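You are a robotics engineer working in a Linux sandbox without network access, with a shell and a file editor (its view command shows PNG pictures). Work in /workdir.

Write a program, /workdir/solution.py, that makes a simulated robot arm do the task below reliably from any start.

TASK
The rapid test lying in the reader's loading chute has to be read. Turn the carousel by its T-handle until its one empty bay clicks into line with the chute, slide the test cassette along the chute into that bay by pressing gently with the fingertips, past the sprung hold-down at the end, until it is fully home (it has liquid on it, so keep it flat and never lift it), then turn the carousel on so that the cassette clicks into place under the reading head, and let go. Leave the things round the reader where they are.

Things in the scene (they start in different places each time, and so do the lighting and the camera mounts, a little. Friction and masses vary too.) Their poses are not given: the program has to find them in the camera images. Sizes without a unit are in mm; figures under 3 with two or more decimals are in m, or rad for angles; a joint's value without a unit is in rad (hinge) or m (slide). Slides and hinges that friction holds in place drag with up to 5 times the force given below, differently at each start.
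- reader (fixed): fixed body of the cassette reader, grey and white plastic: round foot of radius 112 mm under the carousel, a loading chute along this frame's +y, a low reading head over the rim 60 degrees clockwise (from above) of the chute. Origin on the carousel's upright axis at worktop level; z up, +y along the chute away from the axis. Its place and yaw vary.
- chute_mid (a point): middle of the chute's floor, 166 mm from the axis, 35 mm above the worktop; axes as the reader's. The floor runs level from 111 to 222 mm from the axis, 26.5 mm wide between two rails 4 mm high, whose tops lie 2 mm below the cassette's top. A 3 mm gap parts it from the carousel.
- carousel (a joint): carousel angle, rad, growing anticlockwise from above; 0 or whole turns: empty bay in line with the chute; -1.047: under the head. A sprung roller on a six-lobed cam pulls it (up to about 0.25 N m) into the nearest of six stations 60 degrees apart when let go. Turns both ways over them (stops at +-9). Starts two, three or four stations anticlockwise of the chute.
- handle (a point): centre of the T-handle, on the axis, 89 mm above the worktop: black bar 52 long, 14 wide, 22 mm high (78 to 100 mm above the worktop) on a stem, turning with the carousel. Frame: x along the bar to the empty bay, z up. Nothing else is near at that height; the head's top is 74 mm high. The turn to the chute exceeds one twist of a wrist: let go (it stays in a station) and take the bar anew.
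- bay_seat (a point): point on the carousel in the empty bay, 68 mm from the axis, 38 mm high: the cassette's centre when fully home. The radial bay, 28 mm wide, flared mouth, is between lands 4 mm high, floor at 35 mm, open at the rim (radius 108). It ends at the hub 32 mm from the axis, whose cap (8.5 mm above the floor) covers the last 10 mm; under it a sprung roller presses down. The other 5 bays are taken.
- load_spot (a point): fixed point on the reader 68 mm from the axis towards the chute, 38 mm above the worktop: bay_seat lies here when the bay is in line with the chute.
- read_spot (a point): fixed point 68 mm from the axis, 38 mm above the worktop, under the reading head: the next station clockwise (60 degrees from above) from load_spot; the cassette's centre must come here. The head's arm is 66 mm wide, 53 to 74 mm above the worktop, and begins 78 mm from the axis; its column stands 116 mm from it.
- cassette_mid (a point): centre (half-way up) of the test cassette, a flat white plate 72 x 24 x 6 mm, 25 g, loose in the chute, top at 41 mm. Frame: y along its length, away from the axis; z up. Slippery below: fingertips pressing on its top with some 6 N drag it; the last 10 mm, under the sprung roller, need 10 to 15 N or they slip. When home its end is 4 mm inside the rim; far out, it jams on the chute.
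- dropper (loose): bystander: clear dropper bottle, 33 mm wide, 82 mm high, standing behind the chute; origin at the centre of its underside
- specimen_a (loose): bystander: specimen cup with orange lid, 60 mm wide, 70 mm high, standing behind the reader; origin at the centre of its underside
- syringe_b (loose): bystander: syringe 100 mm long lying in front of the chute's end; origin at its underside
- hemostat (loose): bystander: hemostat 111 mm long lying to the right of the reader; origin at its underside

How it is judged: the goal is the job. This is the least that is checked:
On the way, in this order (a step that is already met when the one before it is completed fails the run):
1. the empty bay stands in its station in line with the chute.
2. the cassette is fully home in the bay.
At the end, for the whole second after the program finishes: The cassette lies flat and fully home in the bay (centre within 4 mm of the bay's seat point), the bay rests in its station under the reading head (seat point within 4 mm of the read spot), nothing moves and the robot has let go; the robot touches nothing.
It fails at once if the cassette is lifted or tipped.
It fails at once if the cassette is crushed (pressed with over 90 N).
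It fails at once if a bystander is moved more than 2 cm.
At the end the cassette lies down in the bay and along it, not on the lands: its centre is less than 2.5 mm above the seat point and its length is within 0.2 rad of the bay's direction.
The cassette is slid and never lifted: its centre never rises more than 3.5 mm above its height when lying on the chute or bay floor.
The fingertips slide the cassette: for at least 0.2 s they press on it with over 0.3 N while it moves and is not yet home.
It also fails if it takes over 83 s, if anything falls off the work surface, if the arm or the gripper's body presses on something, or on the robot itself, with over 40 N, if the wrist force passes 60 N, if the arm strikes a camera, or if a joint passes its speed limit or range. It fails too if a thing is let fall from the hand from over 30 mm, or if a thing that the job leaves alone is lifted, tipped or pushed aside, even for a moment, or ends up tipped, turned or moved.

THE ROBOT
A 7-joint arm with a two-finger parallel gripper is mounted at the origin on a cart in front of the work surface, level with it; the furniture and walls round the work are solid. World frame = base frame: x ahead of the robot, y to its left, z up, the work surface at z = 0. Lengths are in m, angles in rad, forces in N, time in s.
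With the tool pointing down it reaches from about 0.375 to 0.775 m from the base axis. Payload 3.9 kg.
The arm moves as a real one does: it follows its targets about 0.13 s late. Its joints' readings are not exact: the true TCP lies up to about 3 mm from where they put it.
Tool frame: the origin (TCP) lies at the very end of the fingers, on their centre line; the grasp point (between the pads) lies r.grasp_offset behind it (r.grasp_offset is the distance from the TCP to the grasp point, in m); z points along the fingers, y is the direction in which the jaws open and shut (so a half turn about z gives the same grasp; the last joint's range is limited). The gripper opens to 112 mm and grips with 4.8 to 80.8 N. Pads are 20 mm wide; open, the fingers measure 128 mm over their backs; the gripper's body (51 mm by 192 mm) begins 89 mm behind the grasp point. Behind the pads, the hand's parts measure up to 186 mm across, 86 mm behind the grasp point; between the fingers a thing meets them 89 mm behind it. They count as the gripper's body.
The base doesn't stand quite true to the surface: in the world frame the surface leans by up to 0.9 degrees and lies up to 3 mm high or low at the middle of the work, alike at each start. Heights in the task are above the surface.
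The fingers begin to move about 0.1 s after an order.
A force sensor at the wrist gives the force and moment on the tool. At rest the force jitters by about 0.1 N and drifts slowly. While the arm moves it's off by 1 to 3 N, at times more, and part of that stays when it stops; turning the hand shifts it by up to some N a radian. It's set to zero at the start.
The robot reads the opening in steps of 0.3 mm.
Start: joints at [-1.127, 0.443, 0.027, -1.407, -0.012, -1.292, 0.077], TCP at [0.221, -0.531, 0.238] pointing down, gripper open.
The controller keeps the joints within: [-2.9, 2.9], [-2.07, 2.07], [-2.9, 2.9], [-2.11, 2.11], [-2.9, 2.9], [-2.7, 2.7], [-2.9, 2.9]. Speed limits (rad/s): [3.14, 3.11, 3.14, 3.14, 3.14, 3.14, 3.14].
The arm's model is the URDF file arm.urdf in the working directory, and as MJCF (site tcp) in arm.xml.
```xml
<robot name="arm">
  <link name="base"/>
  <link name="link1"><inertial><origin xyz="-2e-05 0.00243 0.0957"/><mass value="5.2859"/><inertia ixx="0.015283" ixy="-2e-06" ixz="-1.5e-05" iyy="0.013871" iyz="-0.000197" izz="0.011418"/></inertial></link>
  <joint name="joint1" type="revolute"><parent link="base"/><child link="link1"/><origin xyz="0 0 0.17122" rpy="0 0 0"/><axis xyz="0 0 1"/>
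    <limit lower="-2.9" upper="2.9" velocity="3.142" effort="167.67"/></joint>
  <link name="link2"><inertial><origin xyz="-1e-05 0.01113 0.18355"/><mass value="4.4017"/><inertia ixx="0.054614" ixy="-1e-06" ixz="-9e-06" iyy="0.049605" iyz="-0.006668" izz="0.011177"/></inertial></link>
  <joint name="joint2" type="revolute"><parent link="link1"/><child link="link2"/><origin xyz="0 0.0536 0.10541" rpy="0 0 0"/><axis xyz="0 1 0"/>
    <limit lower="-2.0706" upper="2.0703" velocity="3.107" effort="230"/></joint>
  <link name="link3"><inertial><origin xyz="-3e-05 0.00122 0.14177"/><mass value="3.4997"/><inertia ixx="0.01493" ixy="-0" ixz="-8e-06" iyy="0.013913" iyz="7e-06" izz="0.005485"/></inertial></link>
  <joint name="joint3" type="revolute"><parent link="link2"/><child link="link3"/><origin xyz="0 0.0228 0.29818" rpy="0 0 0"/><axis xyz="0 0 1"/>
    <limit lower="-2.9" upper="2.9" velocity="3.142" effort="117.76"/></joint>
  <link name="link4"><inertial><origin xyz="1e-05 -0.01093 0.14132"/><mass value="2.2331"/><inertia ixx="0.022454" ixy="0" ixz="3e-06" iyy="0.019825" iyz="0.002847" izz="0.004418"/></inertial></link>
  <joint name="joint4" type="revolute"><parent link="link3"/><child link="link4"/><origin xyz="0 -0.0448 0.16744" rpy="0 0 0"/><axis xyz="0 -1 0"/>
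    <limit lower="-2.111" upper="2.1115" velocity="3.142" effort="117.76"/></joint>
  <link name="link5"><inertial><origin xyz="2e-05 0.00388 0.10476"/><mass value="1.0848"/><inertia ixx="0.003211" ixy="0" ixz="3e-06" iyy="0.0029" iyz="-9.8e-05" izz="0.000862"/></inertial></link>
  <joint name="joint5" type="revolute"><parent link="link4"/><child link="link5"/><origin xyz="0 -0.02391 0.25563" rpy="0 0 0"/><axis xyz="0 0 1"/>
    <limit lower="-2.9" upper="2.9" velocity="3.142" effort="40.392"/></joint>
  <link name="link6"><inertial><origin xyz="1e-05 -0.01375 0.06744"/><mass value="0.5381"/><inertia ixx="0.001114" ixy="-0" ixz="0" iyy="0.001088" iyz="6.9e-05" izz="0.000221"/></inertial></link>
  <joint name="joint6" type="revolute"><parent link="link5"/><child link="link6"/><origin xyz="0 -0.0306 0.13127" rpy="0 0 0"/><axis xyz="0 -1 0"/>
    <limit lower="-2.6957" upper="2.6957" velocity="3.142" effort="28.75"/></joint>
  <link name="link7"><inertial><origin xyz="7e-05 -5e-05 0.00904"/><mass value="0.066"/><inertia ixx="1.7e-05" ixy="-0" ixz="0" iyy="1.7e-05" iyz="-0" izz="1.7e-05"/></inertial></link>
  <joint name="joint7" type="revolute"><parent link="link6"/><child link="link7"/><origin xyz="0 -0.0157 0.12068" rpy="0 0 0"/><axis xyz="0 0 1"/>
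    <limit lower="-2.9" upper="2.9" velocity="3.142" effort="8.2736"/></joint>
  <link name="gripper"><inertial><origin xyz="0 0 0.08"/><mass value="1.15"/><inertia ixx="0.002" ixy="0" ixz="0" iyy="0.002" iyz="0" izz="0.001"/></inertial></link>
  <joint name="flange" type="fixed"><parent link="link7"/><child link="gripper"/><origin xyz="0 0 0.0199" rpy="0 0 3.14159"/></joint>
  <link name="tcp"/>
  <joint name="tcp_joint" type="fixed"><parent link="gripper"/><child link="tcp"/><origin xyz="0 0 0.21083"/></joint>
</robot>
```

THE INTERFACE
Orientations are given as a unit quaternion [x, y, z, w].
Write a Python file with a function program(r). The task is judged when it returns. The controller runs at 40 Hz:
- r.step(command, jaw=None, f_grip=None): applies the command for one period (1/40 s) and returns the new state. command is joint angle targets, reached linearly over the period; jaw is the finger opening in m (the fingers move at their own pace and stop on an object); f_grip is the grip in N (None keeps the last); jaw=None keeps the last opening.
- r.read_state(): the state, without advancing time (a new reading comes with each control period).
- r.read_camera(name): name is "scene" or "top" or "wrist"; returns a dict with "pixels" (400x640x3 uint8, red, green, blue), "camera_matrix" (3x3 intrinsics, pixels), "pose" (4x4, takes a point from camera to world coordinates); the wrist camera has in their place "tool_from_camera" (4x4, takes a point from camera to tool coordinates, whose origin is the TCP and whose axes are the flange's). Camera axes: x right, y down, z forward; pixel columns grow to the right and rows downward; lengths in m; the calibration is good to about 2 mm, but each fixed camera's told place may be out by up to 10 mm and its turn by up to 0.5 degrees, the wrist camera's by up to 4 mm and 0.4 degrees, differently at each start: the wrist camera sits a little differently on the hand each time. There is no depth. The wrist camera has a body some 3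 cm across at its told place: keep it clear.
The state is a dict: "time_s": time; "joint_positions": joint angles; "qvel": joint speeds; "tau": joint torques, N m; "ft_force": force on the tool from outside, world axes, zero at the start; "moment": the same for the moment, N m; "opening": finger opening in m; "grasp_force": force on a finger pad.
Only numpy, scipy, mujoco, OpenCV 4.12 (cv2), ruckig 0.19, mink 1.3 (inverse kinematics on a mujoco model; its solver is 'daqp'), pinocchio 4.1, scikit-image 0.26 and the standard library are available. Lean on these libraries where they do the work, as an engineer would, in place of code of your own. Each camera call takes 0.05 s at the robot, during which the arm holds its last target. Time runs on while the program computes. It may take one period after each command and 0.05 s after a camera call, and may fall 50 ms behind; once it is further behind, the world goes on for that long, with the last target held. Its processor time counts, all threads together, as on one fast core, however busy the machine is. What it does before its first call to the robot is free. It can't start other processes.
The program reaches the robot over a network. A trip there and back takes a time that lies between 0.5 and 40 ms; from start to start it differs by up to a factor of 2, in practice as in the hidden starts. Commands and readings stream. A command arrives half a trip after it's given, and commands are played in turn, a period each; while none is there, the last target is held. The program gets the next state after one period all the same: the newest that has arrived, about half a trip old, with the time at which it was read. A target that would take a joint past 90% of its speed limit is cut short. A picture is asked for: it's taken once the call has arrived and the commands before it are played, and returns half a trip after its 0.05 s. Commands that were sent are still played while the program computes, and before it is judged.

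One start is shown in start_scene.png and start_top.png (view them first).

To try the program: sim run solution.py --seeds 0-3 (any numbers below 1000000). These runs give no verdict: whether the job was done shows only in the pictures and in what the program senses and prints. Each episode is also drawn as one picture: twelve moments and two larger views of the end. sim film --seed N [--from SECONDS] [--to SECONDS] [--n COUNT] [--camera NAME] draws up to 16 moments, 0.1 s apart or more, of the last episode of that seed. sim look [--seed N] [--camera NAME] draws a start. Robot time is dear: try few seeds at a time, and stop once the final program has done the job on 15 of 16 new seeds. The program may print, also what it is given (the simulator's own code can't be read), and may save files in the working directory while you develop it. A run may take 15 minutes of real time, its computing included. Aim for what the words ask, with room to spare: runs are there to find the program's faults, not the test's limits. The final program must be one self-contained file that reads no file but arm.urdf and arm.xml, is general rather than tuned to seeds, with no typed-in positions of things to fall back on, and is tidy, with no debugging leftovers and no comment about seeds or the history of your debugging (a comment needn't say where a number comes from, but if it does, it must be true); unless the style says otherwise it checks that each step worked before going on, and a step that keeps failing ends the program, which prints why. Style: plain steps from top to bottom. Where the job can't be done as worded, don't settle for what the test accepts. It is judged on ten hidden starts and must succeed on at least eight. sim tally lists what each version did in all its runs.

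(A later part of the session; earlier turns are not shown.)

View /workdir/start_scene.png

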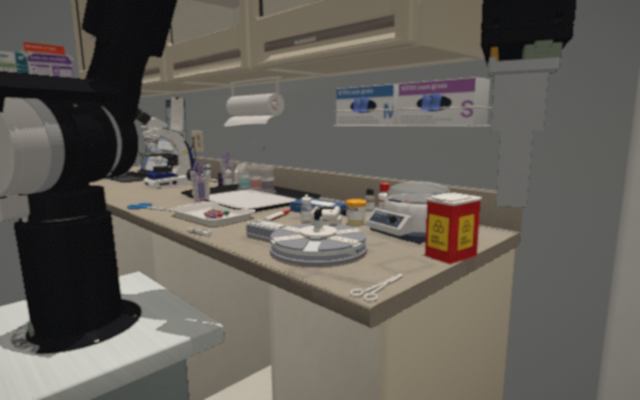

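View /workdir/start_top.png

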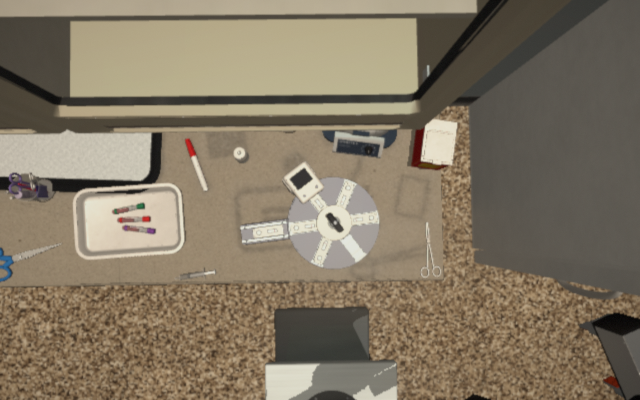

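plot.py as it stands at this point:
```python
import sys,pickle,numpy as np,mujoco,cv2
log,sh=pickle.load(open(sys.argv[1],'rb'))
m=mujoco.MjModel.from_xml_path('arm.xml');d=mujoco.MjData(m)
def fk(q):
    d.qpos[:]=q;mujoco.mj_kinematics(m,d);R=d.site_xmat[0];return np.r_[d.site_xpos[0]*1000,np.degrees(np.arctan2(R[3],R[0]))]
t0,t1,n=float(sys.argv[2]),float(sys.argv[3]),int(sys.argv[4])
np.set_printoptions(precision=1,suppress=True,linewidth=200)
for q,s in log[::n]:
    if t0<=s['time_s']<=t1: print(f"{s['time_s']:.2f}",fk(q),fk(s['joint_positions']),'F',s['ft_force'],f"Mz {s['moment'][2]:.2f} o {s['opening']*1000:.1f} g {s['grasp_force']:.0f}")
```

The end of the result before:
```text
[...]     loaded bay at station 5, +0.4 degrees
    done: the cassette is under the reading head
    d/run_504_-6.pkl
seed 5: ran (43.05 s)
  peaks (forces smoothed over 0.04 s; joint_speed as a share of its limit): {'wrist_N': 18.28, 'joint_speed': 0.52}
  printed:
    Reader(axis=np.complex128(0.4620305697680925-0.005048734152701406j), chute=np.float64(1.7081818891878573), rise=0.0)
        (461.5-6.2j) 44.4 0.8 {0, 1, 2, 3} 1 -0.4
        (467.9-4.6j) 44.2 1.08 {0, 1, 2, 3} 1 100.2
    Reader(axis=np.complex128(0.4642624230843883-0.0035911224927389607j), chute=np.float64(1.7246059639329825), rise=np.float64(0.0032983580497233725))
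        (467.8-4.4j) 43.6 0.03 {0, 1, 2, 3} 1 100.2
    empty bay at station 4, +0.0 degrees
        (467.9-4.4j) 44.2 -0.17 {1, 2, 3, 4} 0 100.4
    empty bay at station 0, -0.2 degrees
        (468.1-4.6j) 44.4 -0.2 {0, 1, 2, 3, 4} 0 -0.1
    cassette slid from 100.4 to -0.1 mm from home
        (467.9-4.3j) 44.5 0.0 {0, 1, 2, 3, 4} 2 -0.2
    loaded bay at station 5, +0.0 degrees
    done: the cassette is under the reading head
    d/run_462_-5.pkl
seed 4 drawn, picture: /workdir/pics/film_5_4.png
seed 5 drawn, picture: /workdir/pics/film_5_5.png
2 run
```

```bash
cd /workdir; python3 plot.py d/run_504_-6.pkl 21 35 8;echo; python3 plot.py d/run_462_-5.pkl 11 36 8
```

View /workdir/pics/film_5_5.png

```text
21.09 [554.5 156.   48.3 -14.1] [554.6 156.   48.7 -14.1] F [ 1.1 -0.6  0.1] Mz 0.03 o 0.6 g 0
21.29 [554.5 156.   47.5 -14.1] [554.5 156.   47.9 -14.1] F [ 1.1 -0.8  0.4] Mz 0.02 o 0.6 g 0
21.49 [554.5 156.   46.7 -14.1] [554.5 156.   47.2 -14.1] F [ 1.  -0.4  0.3] Mz -0.00 o 0.6 g 0
21.69 [554.5 156.   45.9 -14.1] [554.5 156.   46.4 -14.1] F [ 1.2 -0.6  0.4] Mz 0.02 o 0.6 g 0
21.89 [554.5 156.   45.1 -14.1] [554.5 156.   45.6 -14.1] F [ 1.2 -0.5  0.3] Mz 0.02 o 0.6 g 0
22.09 [554.5 156.   44.9 -14.1] [554.6 156.   45.5 -14.1] F [ 0.3 -0.3  5.7] Mz 0.00 o 0.6 g 3
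22.29 [554.5 156.   44.8 -14.1] [554.6 156.   45.5 -14.1] F [ 0.1 -0.3  6.5] Mz 0.01 o 0.6 g 3
22.49 [554.5 155.7  44.8 -14.1] [554.6 156.   45.5 -14.1] F [-0.  -0.2  6.8] Mz 0.02 o 0.6 g 3
22.69 [553.5 151.9  44.8 -14.1] [554.7 154.8  45.5 -14.1] F [1.8 0.6 5.8] Mz 0.02 o 0.6 g 3
22.89 [552.5 147.9  44.7 -14.1] [553.9 150.8  45.5 -14.1] F [1.9 0.  6. ] Mz 0.00 o 0.6 g 3
23.09 [551.5 143.9  44.7 -14.1] [553.  146.8  45.5 -14.1] F [1.5 0.7 6.2] Mz 0.01 o 0.6 g 3
23.29 [550.5 139.9  44.6 -14.1] [552.  142.8  45.5 -14.1] F [1.8 1.3 6.5] Mz 0.01 o 0.6 g 3
23.49 [549.5 135.9  44.6 -14.1] [551.  138.8  45.4 -14.1] F [1.8 0.7 6.4] Mz 0.00 o 0.6 g 3
23.69 [548.5 131.9  44.5 -14.1] [550.1 134.8  45.4 -14.1] F [1.7 0.6 6.8] Mz 0.02 o 0.6 g 3
23.89 [547.5 127.9  44.5 -14.1] [549.1 130.8  45.4 -14.1] F [1.8 0.8 7.1] Mz 0.01 o 0.6 g 3
24.09 [546.5 123.9  44.5 -14.1] [548.1 126.8  45.4 -14.1] F [2.1 0.9 7.4] Mz 0.01 o 0.6 g 3
24.29 [545.5 119.9  44.5 -14.1] [547.1 122.8  45.4 -14.1] F [1.7 0.6 7.1] Mz 0.01 o 0.6 g 3
24.49 [544.5 115.9  44.5 -14.1] [546.1 118.8  45.4 -14.1] F [2.  1.  6.6] Mz 0.00 o 0.6 g 3
24.69 [543.4 111.9  44.5 -14.1] [545.1 114.8  45.4 -14.1] F [2.  1.5 6.9] Mz 0.01 o 0.6 g 4
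24.89 [542.4 107.9  44.5 -14.1] [544.1 110.9  45.4 -14.1] F [1.6 0.7 7.1] Mz 0.02 o 0.6 g 4
25.09 [541.4 103.9  44.4 -14.1] [543.1 106.9  45.4 -14.1] F [1.8 0.4 7. ] Mz 0.01 o 0.6 g 4
25.29 [540.4  99.9  44.4 -14.1] [542.  102.9  45.4 -14.1] F [1.7 1.2 7.1] Mz 0.03 o 0.6 g 4
25.49 [539.4  95.9  44.4 -14.1] [541.   98.9  45.3 -14.1] F [1.1 0.6 6.8] Mz 0.02 o 0.6 g 3
25.69 [538.4  91.9  44.4 -14.1] [540.   94.9  45.3 -14.1] F [1.7 0.6 7.1] Mz 0.02 o 0.6 g 3
25.89 [537.4  87.9  44.4 -14.1] [538.9  90.9  45.3 -14.1] F [1.9 0.5 7.3] Mz 0.01 o 0.6 g 3
26.09 [536.4  83.9  44.4 -14.1] [537.9  86.9  45.3 -14.1] F [1.5 0.6 7. ] Mz 0.03 o 0.6 g 3
26.29 [535.4  79.9  44.4 -14.1] [536.9  82.9  45.2 -14.1] F [1.2 0.9 6.4] Mz 0.02 o 0.6 g 3
26.49 [534.9  78.   44.3 -14.1] [536.   79.1  45.2 -14.1] F [0.7 0.6 6.3] Mz 0.02 o 0.6 g 3
26.69 [534.9  78.   43.8 -14.1] [535.8  78.5  45.2 -14.1] F [0.8 1.  9.7] Mz 0.03 o 0.6 g 5
26.89 [534.9  78.   43.6 -14.1] [535.9  78.5  45.1 -14.1] F [ 0.1  1.3 12.1] Mz 0.05 o 0.6 g 6
27.09 [534.7  77.2  43.4 -14.1] [535.9  78.5  45.1 -14.1] F [-0.2  1.5 13.9] Mz 0.01 o 0.6 g 7
27.29 [534.2  75.2  43.3 -14.1] [536.   77.8  45.1 -14.1] F [ 0.8  2.9 13.6] Mz 0.03 o 0.6 g 7
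27.49 [533.7  73.2  43.2 -14.1] [535.6  75.7  45.  -14.1] F [ 1.2  2.4 12.4] Mz 0.01 o 0.6 g 6
27.69 [533.2  71.2  43.  -14.1] [535.4  74.2  44.9 -14.1] F [ 1.5  4.4 14.1] Mz 0.01 o 0.6 g 7
27.89 [532.7  69.2  42.9 -14.1] [535.   72.6  44.9 -14.1] F [ 1.3  4.1 14.9] Mz -0.01 o 0.6 g 7
28.09 [532.2  67.2  42.9 -14.1] [534.5  70.5  44.9 -14.1] F [ 1.3  5.1 15.1] Mz -0.01 o 0.6 g 8
28.29 [531.7  65.2  42.8 -14.1] [534.1  68.8  44.9 -14.1] F [ 1.4  4.1 15.4] Mz -0.02 o 0.6 g 8
28.49 [531.2  63.2  42.8 -14.1] [533.5  66.5  44.9 -14.1] F [ 1.2  4.3 15.6] Mz -0.03 o 0.6 g 8
28.69 [530.7  61.5  42.8 -14.1] [533.1  64.6  44.9 -14.1] F [ 1.3  5.3 16.3] Mz -0.02 o 0.6 g 8
28.89 [530.7  61.5  42.8 -14.1] [533.1  64.6  44.9 -14.1] F [ 1.5  6.5 15.9] Mz -0.06 o 0.6 g 8
29.09 [530.7  61.5  43.7 -14.1] [533.   63.9  45.  -14. ] F [ 2.4  3.7 11.1] Mz 0.00 o 0.6 g 5
29.29 [530.7  61.5  44.7 -14.1] [532.3  62.4  45.  -14.1] F [2.6 0.3 4.1] Mz -0.00 o 0.6 g 2
29.49 [530.7  61.5  45.7 -14.1] [531.   61.5  45.1 -14.1] F [ 1.7 -0.3  0.5] Mz 0.01 o 0.6 g 0
29.69 [530.7  61.5  46.7 -14.1] [530.4  61.3  45.8 -14.1] F [ 1.6 -0.9 -0.1] Mz 0.02 o 0.6 g 0
29.89 [530.7  61.5  50.3 -14.1] [530.8  61.5  47.1 -14.1] F [ 1.5 -1.   0.2] Mz 0.02 o 0.6 g 0
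30.09 [530.7  61.5  73.8 -14.1] [528.   60.2  56.3 -14.2] F [ 0.5 -1.3 -0.5] Mz 0.01 o 0.6 g 0
30.29 [530.7  61.5 105.6 -14.1] [529.9  60.2  87.2 -14.3] F [ 0.6  0.1 -0.4] Mz 0.00 o 0.6 g 0
30.49 [530.7  61.5 119.5 -14.1] [530.8  60.  113.8 -14.3] F [1.8 0.5 0.8] Mz 0.02 o 0.6 g 0
30.69 [530.3  60.8 120.3 -14.1] [530.7  59.9 119.8 -14.3] F [ 1.2 -0.5 -0.1] Mz 0.02 o 0.6 g 0
30.89 [519.1  45.8 127.4 -14.1] [529.6  58.5 123.1 -14. ] F [ 2.2 -0.6  0.3] Mz 0.02 o 0.6 g 0
31.09 [497.2  16.1 141.5 -14.1] [510.8  35.1 133.7 -13.9] F [ 1.7 -0.2 -0.9] Mz 0.01 o 0.6 g 0
31.29 [484.6  -0.9 149.5 -14.1] [491.3   7.2 147.3 -14.2] F [ 0.4 -2.   1.6] Mz -0.00 o 0.6 g 0
31.49 [483.8  -2.  150.  -14.1] [484.6  -1.7 150.6 -14.2] F [ 1.1 -0.9 -0. ] Mz 0.02 o 0.6 g 0
31.69 [483.8  -2.  150.  -14.1] [484.1  -1.7 150.3 -14.1] F [ 1.3 -0.9  0.2] Mz 0.04 o 0.6 g 0
31.94 [483.9  -2.  149.9 -14.1] [483.9  -1.7 150.2 -14.1] F [ 1.4 -0.8 -0. ] Mz 0.00 o 0.6 g 0
32.14 [492.8  -4.2 140.7 -14.1] [483.7  -2.7 149.3 -14. ] F [ 0.8  0.3 -0.1] Mz 0.01 o 14.1 g 0
32.34 [509.7  -8.5 123.4 -14.1] [498.6  -6.5 133.9 -14. ] F [ 2.9 -0.5  1. ] Mz 0.02 o 38.8 g 0
32.54 [512.9  -9.3 120.  -14.1] [510.5  -9.7 119.7 -14.2] F [ 1.  -1.2 -0.4] Mz 0.00 o 44.9 g 0
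32.74 [512.9  -9.3 120.  -11.5] [512.4  -9.5 119.4 -13.5] F [ 1.8 -0.5  0.5] Mz 0.01 o 44.9 g 0
32.94 [512.9  -9.3 120.   -0.3] [512.5  -9.4 119.4  -7.3] F [ 0.6 -1.9 -0.8] Mz 0.00 o 44.9 g 0
33.14 [512.9  -9.3 120.   17.5] [512.5  -9.4 119.4   7.2] F [ 2.5 -0.3 -1.2] Mz 0.03 o 44.9 g 0
33.34 [512.9  -9.3 120.   35.8] [512.5  -9.4 119.4  25.1] F [ 2.5 -0.6  0.7] Mz 0.04 o 44.9 g 0
33.54 [512.9  -9.3 120.   54.1] [512.5  -9.4 119.4  43.5] F [ 1.9  1.4 -0.3] Mz 0.04 o 44.9 g 0
33.74 [512.9  -9.3 120.   69.3] [512.5  -9.4 119.4  61. ] F [3.3 1.7 0.8] Mz 0.03 o 44.9 g 0
33.94 [512.9  -9.3 120.   75.7] [512.5  -9.4 119.4  72.4] F [3.3 0.7 0. ] Mz 0.04 o 44.9 g 0
34.14 [512.9  -9.3 119.7  76.1] [512.5  -9.4 119.4  75.9] F [ 3.   0.7 -0.3] Mz 0.04 o 44.9 g 0
34.34 [512.9  -9.3 110.8  76.1] [515.1  -9.  118.7  76.2] F [2.8 0.4 0.1] Mz 0.05 o 44.9 g 0
34.54 [512.9  -9.3  98.8  76.1] [515.1  -8.7 107.3  76.2] F [2.6 0.3 0.2] Mz 0.04 o 44.9 g 0
34.74 [512.9  -9.3  87.2  76.1] [513.6  -8.6  94.   76.2] F [ 2.8  1.  -0.3] Mz 0.02 o 44.9 g 0
34.94 [512.9  -9.3  84.4  76.1] [512.8  -9.1  84.9  76.1] F [ 3.   0.8 -0.1] Mz 0.03 o 44.9 g 0

11.04 [464.3  -3.6  86.3 -16.6] [464.3  -3.4  86.1 -19.8] F [-0.7 -0.4  2.6] Mz -0.40 o 13.9 g 50
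11.24 [464.3  -3.6  86.3  -6.6] [464.3  -3.5  86.1 -12.5] F [-0.3  0.1 -0.4] Mz -0.33 o 13.9 g 50
11.44 [464.3  -3.6  86.3   3.7] [464.3  -3.6  86.1  -2.4] F [-0.8 -1.9 -1.7] Mz -0.27 o 13.9 g 50
11.64 [464.3  -3.6  86.3  14. ] [464.3  -3.7  86.2   7.9] F [ 0.7 -4.3 -2.9] Mz -0.16 o 13.9 g 50
11.84 [464.3  -3.6  86.2  24.3] [464.3  -3.9  86.2  18.3] F [ 1.3 -5.5 -5.5] Mz -0.07 o 13.9 g 50
12.04 [464.3  -3.7  86.2  34.7] [464.4  -4.   86.1  28.6] F [ 1.5 -4.2 -3.4] Mz 0.01 o 13.9 g 50
12.24 [464.3  -3.7  86.2  45. ] [464.4  -4.1  86.1  38.9] F [ 2.2 -7.2 -2.9] Mz -0.11 o 13.9 g 50
12.44 [464.3  -3.7  86.2  55.3] [464.5  -4.2  86.1  49.1] F [ 2.6 -3.6 -3.6] Mz -0.28 o 13.9 g 50
12.64 [464.3  -3.7  86.2  65.6] [464.6  -4.3  86.2  59.4] F [ 4.6 -5.6 -5.8] Mz -0.20 o 13.9 g 50
12.84 [464.3  -3.7  86.1  75.9] [464.7  -4.3  86.2  69.8] F [ 5.1 -4.5 -5.5] Mz -0.12 o 13.9 g 50
13.04 [464.4  -3.8  86.   86.2] [464.9  -4.4  86.2  80.1] F [ 5.3 -5.1 -6. ] Mz -0.03 o 13.9 g 50
13.24 [464.5  -3.8  85.9  95.8] [465.   -4.4  86.2  90.4] F [ 6.4 -4.4 -6.5] Mz 0.05 o 13.9 g 50
13.44 [464.7  -3.8  85.8  98.8] [465.1  -4.4  86.2  97.4] F [ 6.9 -4.3 -5.8] Mz 0.11 o 13.9 g 50
13.64 [464.8  -3.8  85.7  98.8] [465.1  -4.4  86.2  98.7] F [ 6.3 -4.2 -5.7] Mz -0.08 o 13.9 g 50
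13.84 [465.   -3.8  85.6  98.8] [465.1  -4.4  86.2  98.7] F [ 6.5 -4.4 -5.7] Mz -0.10 o 13.9 g 50
14.04 [465.   -3.8  85.6  98.8] [465.   -4.4  86.1  98.8] F [ 1.3 -2.8 -0.7] Mz 0.10 o 16.6 g 0
14.24 [465.   -3.8  85.6  98.8] [464.9  -4.4  85.9  98.8] F [ 1.  -2.6 -0.1] Mz 0.11 o 39.6 g 0
14.44 [465.   -3.8  85.6  98.8] [464.6  -4.5  85.3  98.8] F [ 0.7 -2.8 -0.2] Mz 0.09 o 44.9 g 0
14.64 [465.   -3.8  87.8  98.8] [464.2  -4.5  85.2  98.8] F [ 0.9 -2.8  0.2] Mz 0.11 o 44.9 g 0
14.84 [465.   -3.8 105.3  98.8] [462.3  -4.3  90.   98.6] F [ 0.7 -3.2 -0.9] Mz 0.09 o 44.9 g 0
15.04 [465.   -3.8 119.3  98.8] [464.6  -5.2 111.7  98.6] F [ 0.9 -1.3  0.5] Mz 0.09 o 44.9 g 0
15.24 [465.   -3.8 120.   98.7] [465.1  -5.5 120.   98.6] F [ 0.2 -2.7  0.3] Mz 0.09 o 44.9 g 0
15.44 [463.5  -4.  121.5  94.2] [464.6  -5.5 120.2  97.2] F [ 0.5 -2.7 -0.4] Mz 0.10 o 28.5 g 0
15.64 [458.9  -4.7 126.   80.8] [464.6  -5.3 124.3  88.9] F [ 0.2 -3.3 -0.7] Mz 0.09 o 3.9 g 0
15.84 [452.8  -5.5 132.1  62.6] [460.1  -6.  130.2  73. ] F [ 0.9 -4.3 -0.7] Mz 0.11 o 0.6 g 0
16.04 [446.6  -6.4 138.2  44.3] [453.9  -6.8 136.3  54.9] F [-0.6 -2.1 -0. ] Mz 0.10 o 0.6 g 0
16.24 [440.5  -7.3 144.2  26.1] [447.7  -7.7 142.5  36.5] F [-0.3 -2.7 -0.8] Mz 0.09 o 0.6 g 0
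16.44 [436.   -8.  148.6  13.1] [442.1  -8.5 148.2  20. ] F [-0.4 -1.8 -0.5] Mz 0.06 o 0.6 g 0
16.64 [434.6  -8.2 150.    8.9] [439.   -8.9 151.4  10.8] F [-1.3 -1.4  0.7] Mz 0.05 o 0.6 g 0
16.84 [434.6  -8.2 150.    8.8] [436.8  -9.  151.2   8.8] F [-1.1 -1.6  0.1] Mz 0.08 o 0.6 g 0
17.04 [434.6  -8.2 150.    8.8] [435.3  -8.8 150.3   8.7] F [-0.8 -1.6  0.2] Mz 0.07 o 0.6 g 0
17.29 [434.6  -7.8 149.9   8.8] [434.8  -8.2 150.    8.8] F [-0.7 -1.6  0.2] Mz 0.08 o 0.6 g 0
17.49 [434.8   1.9 148.3   8.8] [434.5  -3.6 150.3   9.3] F [-0.8 -1.9  0.4] Mz 0.05 o 0.6 g 0
17.69 [435.1  27.  144.1   8.8] [431.3  11.5 148.3   9. ] F [-1.3 -2.3 -1. ] Mz 0.05 o 0.6 g 0
17.89 [435.6  62.3 138.3   8.8] [431.5  41.9 143.1   9. ] F [-0.4 -3.  -1.6] Mz 0.06 o 0.6 g 0
18.09 [436.1  98.3 132.3   8.8] [433.1  77.7 136.8   8.9] F [ 0.8 -0.9  0. ] Mz 0.07 o 0.6 g 0
18.29 [436.6 133.8 126.3   8.8] [433.2 113.7 130.6   8.8] F [-1.9 -1.5 -1. ] Mz 0.07 o 0.6 g 0
18.49 [436.9 160.1 121.9   8.8] [433.4 146.2 124.8   8.8] F [ 0.4 -2.6 -0.1] Mz 0.07 o 0.6 g 0
18.69 [437.1 171.1 120.1   8.8] [433.7 166.  121.1   8.8] F [-0.3 -0.8 -0.1] Mz 0.07 o 0.6 g 0
18.89 [437.1 171.7 119.7   8.8] [435.6 171.6 120.3   8.8] F [-1.  -1.2  0. ] Mz 0.06 o 0.6 g 0
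19.09 [437.1 171.7 107.7   8.8] [436.1 173.4 117.6   9. ] F [-0.8 -1.8 -0. ] Mz 0.07 o 0.6 g 0
19.29 [437.1 171.7  84.    8.8] [437.  175.7  98.7   9.2] F [-0.9 -1.7 -0.5] Mz 0.07 o 0.6 g 0
19.49 [437.1 171.7  60.9   8.8] [436.5 173.7  73.7   9. ] F [-0.9 -0.8 -0.8] Mz 0.05 o 0.6 g 0
19.69 [437.1 171.7  52.3   8.8] [436.4 172.3  54.9   8.9] F [-0.8 -0.7 -1.2] Mz 0.07 o 0.6 g 0
19.89 [437.1 171.7  52.3   8.8] [437.5 170.9  52.1   8.8] F [-0.9 -1.3 -0.3] Mz 0.08 o 0.6 g 0
20.09 [437.1 171.7  52.3   8.8] [437.6 169.9  51.2   8.7] F [-1.2 -1.9 -0. ] Mz 0.05 o 0.6 g 0
20.29 [437.1 171.7  52.3   8.8] [437.3 171.3  52.    8.8] F [-1.  -1.5 -0.2] Mz 0.07 o 0.6 g 0
20.49 [437.1 171.7  52.1   8.8] [437.2 171.7  52.3   8.8] F [-0.7 -1.6  0.1] Mz 0.08 o 0.6 g 0
20.69 [437.1 171.7  51.3   8.8] [437.1 171.7  51.8   8.8] F [-0.8 -2.  -0.2] Mz 0.06 o 0.6 g 0
20.89 [437.1 171.7  50.5   8.8] [437.1 171.7  50.9   8.8] F [-0.8 -1.6  0.1] Mz 0.07 o 0.6 g 0
21.09 [437.1 171.7  49.7   8.8] [437.1 171.7  50.2   8.8] F [-0.7 -1.7  0.2] Mz 0.06 o 0.6 g 0
21.29 [437.1 171.7  48.9   8.8] [437.1 171.7  49.4   8.8] F [-0.4 -1.6  0.2] Mz 0.07 o 0.6 g 0
21.49 [437.1 171.7  48.1   8.8] [437.1 171.7  48.6   8.8] F [-0.8 -1.5  0.2] Mz 0.08 o 0.6 g 0
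21.69 [437.1 171.7  47.3   8.8] [437.1 171.7  47.8   8.8] F [-0.7 -1.6  0.2] Mz 0.05 o 0.6 g 0
21.89 [437.1 171.7  46.5   8.8] [437.1 171.7  47.    8.8] F [-0.7 -1.4  0.1] Mz 0.05 o 0.6 g 0
22.09 [437.1 171.7  46.1   8.8] [437.1 171.7  46.7   8.8] F [-1.7 -1.1  6.5] Mz 0.06 o 0.6 g 3
22.29 [437.1 171.7  46.1   8.8] [437.1 171.7  46.7   8.8] F [-2.  -1.2  6.8] Mz 0.05 o 0.6 g 3
22.49 [437.1 171.7  46.1   8.8] [437.1 171.7  46.7   8.8] F [-2.  -1.2  7. ] Mz 0.06 o 0.6 g 3
22.69 [437.6 168.7  46.1   8.8] [437.4 171.3  46.7   8.8] F [-1.5  0.4  6.8] Mz 0.07 o 0.6 g 3
22.89 [438.2 164.7  46.1   8.8] [438.3 167.6  46.7   8.8] F [-1.3  0.2  5.8] Mz 0.06 o 0.6 g 3
23.09 [438.8 160.7  46.    8.8] [439.  163.6  46.6   8.8] F [-0.7 -0.4  5.8] Mz 0.04 o 0.6 g 3
23.29 [439.4 156.7  46.    8.8] [439.6 159.6  46.6   8.8] F [-2.   0.4  6.2] Mz 0.08 o 0.6 g 3
23.49 [440.  152.7  46.    8.8] [440.2 155.6  46.6   8.8] F [-1.1  0.3  6.6] Mz 0.06 o 0.6 g 3
23.69 [440.7 148.7  45.9   8.8] [440.9 151.6  46.6   8.8] F [-1.6 -0.2  6.1] Mz 0.07 o 0.6 g 3
23.89 [441.3 144.7  45.9   8.8] [441.5 147.6  46.5   8.8] F [-1.4  0.6  6.8] Mz 0.07 o 0.6 g 3
24.09 [441.9 140.7  45.9   8.8] [442.1 143.6  46.5   8.8] F [-1.  -0.3  6.5] Mz 0.07 o 0.6 g 3
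24.29 [442.5 136.7  45.8   8.8] [442.8 139.6  46.5   8.8] F [-1.   0.3  6.8] Mz 0.07 o 0.6 g 3
24.49 [443.1 132.7  45.8   8.8] [443.4 135.6  46.5   8.8] F [-1.3 -0.3  6.1] Mz 0.05 o 0.6 g 3
24.69 [443.8 128.7  45.8   8.8] [444.  131.6  46.4   8.8] F [-0.9  0.4  6.6] Mz 0.05 o 0.6 g 3
24.89 [444.4 124.7  45.8   8.8] [444.6 127.6  46.4   8.8] F [-1.1  0.1  7.2] Mz 0.05 o 0.6 g 3
25.09 [445.  120.7  45.7   8.8] [445.3 123.6  46.4   8.8] F [-0.5 -0.   6.6] Mz 0.08 o 0.6 g 3
25.29 [445.6 116.7  45.7   8.8] [445.9 119.6  46.4   8.8] F [-1.2  0.1  6.2] Mz 0.08 o 0.6 g 3
25.49 [446.2 112.7  45.7   8.8] [446.5 115.6  46.4   8.8] F [-0.8 -0.1  6.7] Mz 0.06 o 0.6 g 3
25.69 [446.9 108.7  45.7   8.8] [447.1 111.6  46.3   8.8] F [-0.6  0.3  6.5] Mz 0.04 o 0.6 g 3
25.89 [447.5 104.7  45.7   8.8] [447.7 107.6  46.3   8.8] F [-1.4 -0.1  6.2] Mz 0.06 o 0.6 g 3
26.09 [448.1 100.7  45.6   8.8] [448.3 103.5  46.2   8.8] F [-1.7 -0.2  6.5] Mz 0.06 o 0.6 g 3
26.29 [448.7  96.7  45.6   8.8] [448.9  99.5  46.2   8.8] F [-1.3 -0.1  5.9] Mz 0.05 o 0.6 g 3
26.49 [449.3  92.7  45.5   8.8] [449.5  95.5  46.2   8.8] F [-0.9  0.2  5.7] Mz 0.07 o 0.6 g 3
26.69 [450.   88.7  45.5   8.8] [450.1  91.5  46.1   8.8] F [-1.5 -0.1  6.1] Mz 0.07 o 0.6 g 3
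26.89 [450.5  85.4  45.4   8.8] [450.7  87.5  46.1   8.8] F [-1.2 -0.   6.5] Mz 0.07 o 0.6 g 3
27.09 [450.5  85.3  45.1   8.8] [451.   85.8  46.    8.8] F [-1.4 -0.   8.2] Mz 0.07 o 0.6 g 4
27.29 [450.5  85.3  44.8   8.8] [451.   85.8  46.    8.8] F [-2.2 -0.1 12.2] Mz 0.09 o 0.6 g 6
27.49 [450.5  85.3  44.6   8.8] [451.1  85.8  46.    8.8] F [-2.7  0.  14.1] Mz 0.09 o 0.6 g 7
27.69 [450.8  83.3  44.6   8.8] [451.2  85.6  45.9   8.9] F [-2.9  1.7 15.5] Mz 0.09 o 0.6 g 8
27.89 [451.1  81.3  44.5   8.8] [451.6  83.7  45.8   8.9] F [-2.1  1.7 12. ] Mz 0.08 o 0.6 g 6
28.09 [451.4  79.3  44.4   8.8] [452.   82.2  45.7   8.8] F [-2.8  4.1 15.1] Mz 0.04 o 0.6 g 7
28.29 [451.7  77.3  44.3   8.8] [452.3  80.3  45.7   8.9] F [-2.4  3.1 14.5] Mz 0.04 o 0.6 g 7
28.49 [452.   75.3  44.3   8.8] [452.6  78.3  45.7   8.8] F [-3.1  4.5 15.8] Mz 0.02 o 0.6 g 8
28.69 [452.3  73.3  44.3   8.8] [452.9  76.4  45.7   8.9] F [-3.5  3.3 15.1] Mz 0.02 o 0.6 g 8
28.89 [452.6  71.3  44.3   8.8] [453.3  74.3  45.7   8.9] F [-3.1  3.1 15.6] Mz 0.03 o 0.6 g 8
29.09 [453.   69.3  44.2   8.8] [453.5  72.5  45.7   8.8] F [-3.2  5.4 16.3] Mz 0.03 o 0.6 g 8
29.29 [453.1  68.5  44.2   8.8] [454.1  70.8  45.7   8.9] F [-2.4  4.1 14.9] Mz 0.03 o 0.6 g 8
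29.49 [453.1  68.5  44.4   8.8] [454.2  70.6  45.7   8.9] F [-2.6  4.2 15.5] Mz 0.05 o 0.6 g 8
29.69 [453.1  68.5  45.4   8.8] [454.2  69.8  45.8   8.9] F [-0.7  0.7  5. ] Mz 0.06 o 0.6 g 3
29.89 [453.1  68.5  46.4   8.8] [453.3  68.5  45.9   8.8] F [-1.1 -1.7  0.2] Mz 0.06 o 0.6 g 0
30.09 [453.1  68.5  47.4   8.8] [453.2  68.4  46.7   8.8] F [-0.8 -1.1  0.2] Mz 0.08 o 0.6 g 0
30.29 [453.1  68.5  48.3   8.8] [453.5  68.5  47.8   8.8] F [-0.8 -1.3  0.2] Mz 0.06 o 0.6 g 0
30.49 [453.1  68.5  57.9   8.8] [453.3  68.2  50.    8.8] F [-0.6 -1.4 -0.3] Mz 0.07 o 0.6 g 0
30.69 [453.1  68.5  87.6   8.8] [450.3  66.9  67.8   8.7] F [-0.1 -0.4  0.4] Mz 0.07 o 0.6 g 0
30.89 [453.1  68.5 114.1   8.8] [451.8  66.1  99.6   8.5] F [-1.1 -1.7  0.9] Mz 0.06 o 0.6 g 0
31.09 [453.1  68.5 120.    8.8] [453.   66.  118.    8.5] F [-1.  -1.5  0.6] Mz 0.07 o 0.6 g 0
31.29 [452.2  65.  121.4   8.8] [452.6  67.2 119.8   8.7] F [-0.8 -1.6  0.3] Mz 0.06 o 0.6 g 0
31.49 [446.5  41.4 130.6   8.8] [452.2  62.8 124.8   9.5] F [ 0.3 -0.1 -0.8] Mz 0.05 o 0.6 g 0
31.69 [438.6   8.4 143.5   8.8] [444.8  30.1 137.1   9.2] F [ 0.1 -2.6 -0.9] Mz 0.06 o 0.6 g 0
31.89 [434.8  -7.4 149.7   8.8] [438.1   1.2 148.    8.9] F [-1.4 -2.6  0.8] Mz 0.06 o 0.6 g 0
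32.09 [434.6  -8.2 150.    8.8] [435.2  -7.4 150.2   8.8] F [-1.1 -1.8 -0. ] Mz 0.06 o 0.6 g 0
32.29 [434.6  -8.2 150.    8.8] [434.8  -7.7 150.1   8.9] F [-0.7 -1.5  0.1] Mz 0.05 o 0.6 g 0
32.54 [434.7  -8.2 149.9   8.8] [434.7  -7.9 150.    8.8] F [-0.9 -1.6  0.1] Mz 0.08 o 0.6 g 0
32.74 [443.8  -6.8 140.7   8.8] [434.5  -8.3 149.4   8.9] F [-1.1 -1.3  0.2] Mz 0.06 o 14.1 g 0
32.94 [460.9  -4.1 123.4   8.8] [449.8  -6.1 134.1   8.9] F [-0.1 -1.5 -0.4] Mz 0.08 o 38.8 g 0
33.14 [464.3  -3.6 120.    8.8] [461.9  -4.4 119.9   8.8] F [-0.5 -2.  -0.7] Mz 0.09 o 44.9 g 0
33.34 [464.3  -3.6 120.   11.5] [463.7  -3.8 119.5   9.5] F [-1.  -1.4 -0. ] Mz 0.06 o 44.9 g 0
33.54 [464.3  -3.6 120.   22.7] [463.9  -3.8 119.5  15.7] F [-1.4 -2.5  0.7] Mz 0.08 o 44.9 g 0
33.74 [464.3  -3.6 120.   40.4] [463.9  -3.8 119.5  30.1] F [-0.2 -2.7  0.4] Mz 0.07 o 44.9 g 0
33.94 [464.3  -3.6 120.   58.8] [463.9  -3.8 119.5  48.1] F [-0.7 -3.4  0.3] Mz 0.10 o 44.9 g 0
34.14 [464.3  -3.6 120.   77.1] [463.9  -3.8 119.5  66.4] F [-0.5 -2.4 -0.1] Mz 0.11 o 44.9 g 0
34.34 [464.3  -3.6 120.   92.1] [463.9  -3.8 119.5  83.8] F [-0.1 -2.5  0.5] Mz 0.11 o 44.9 g 0
34.54 [464.3  -3.6 120.   98.2] [463.9  -3.8 119.5  95.1] F [ 0.4 -2.3  0.1] Mz 0.11 o 44.9 g 0
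34.74 [464.3  -3.6 119.7  98.6] [463.9  -3.8 119.5  98.4] F [ 0.5 -3.  -0. ] Mz 0.09 o 44.9 g 0
34.94 [464.3  -3.6 110.8  98.6] [466.5  -3.2 118.7  98.6] F [ 0.5 -3.2  0. ] Mz 0.10 o 44.9 g 0
35.14 [464.3  -3.6  98.8  98.6] [466.5  -3.1 107.2  98.7] F [ 0.4 -2.1  0.2] Mz 0.09 o 44.9 g 0
35.34 [464.3  -3.6  87.8  98.6] [464.9  -3.5  94.   98.6] F [ 0.5 -2.8 -0.1] Mz 0.10 o 44.9 g 0
35.54 [464.3  -3.6  86.3  98.6] [464.2  -3.6  86.5  98.6] F [ 0.7 -2.8 -0.3] Mz 0.07 o 44.9 g 0
35.74 [464.3  -3.6  86.3  98.6] [464.4  -3.6  86.2  98.6] F [ 0.5 -2.8  0. ] Mz 0.11 o 44.9 g 0
35.94 [464.3  -3.6  86.3  98.6] [464.2  -4.   86.2  98.6] F [ 0.5 -2.8  0.1] Mz 0.10 o 44.9 g 0
```

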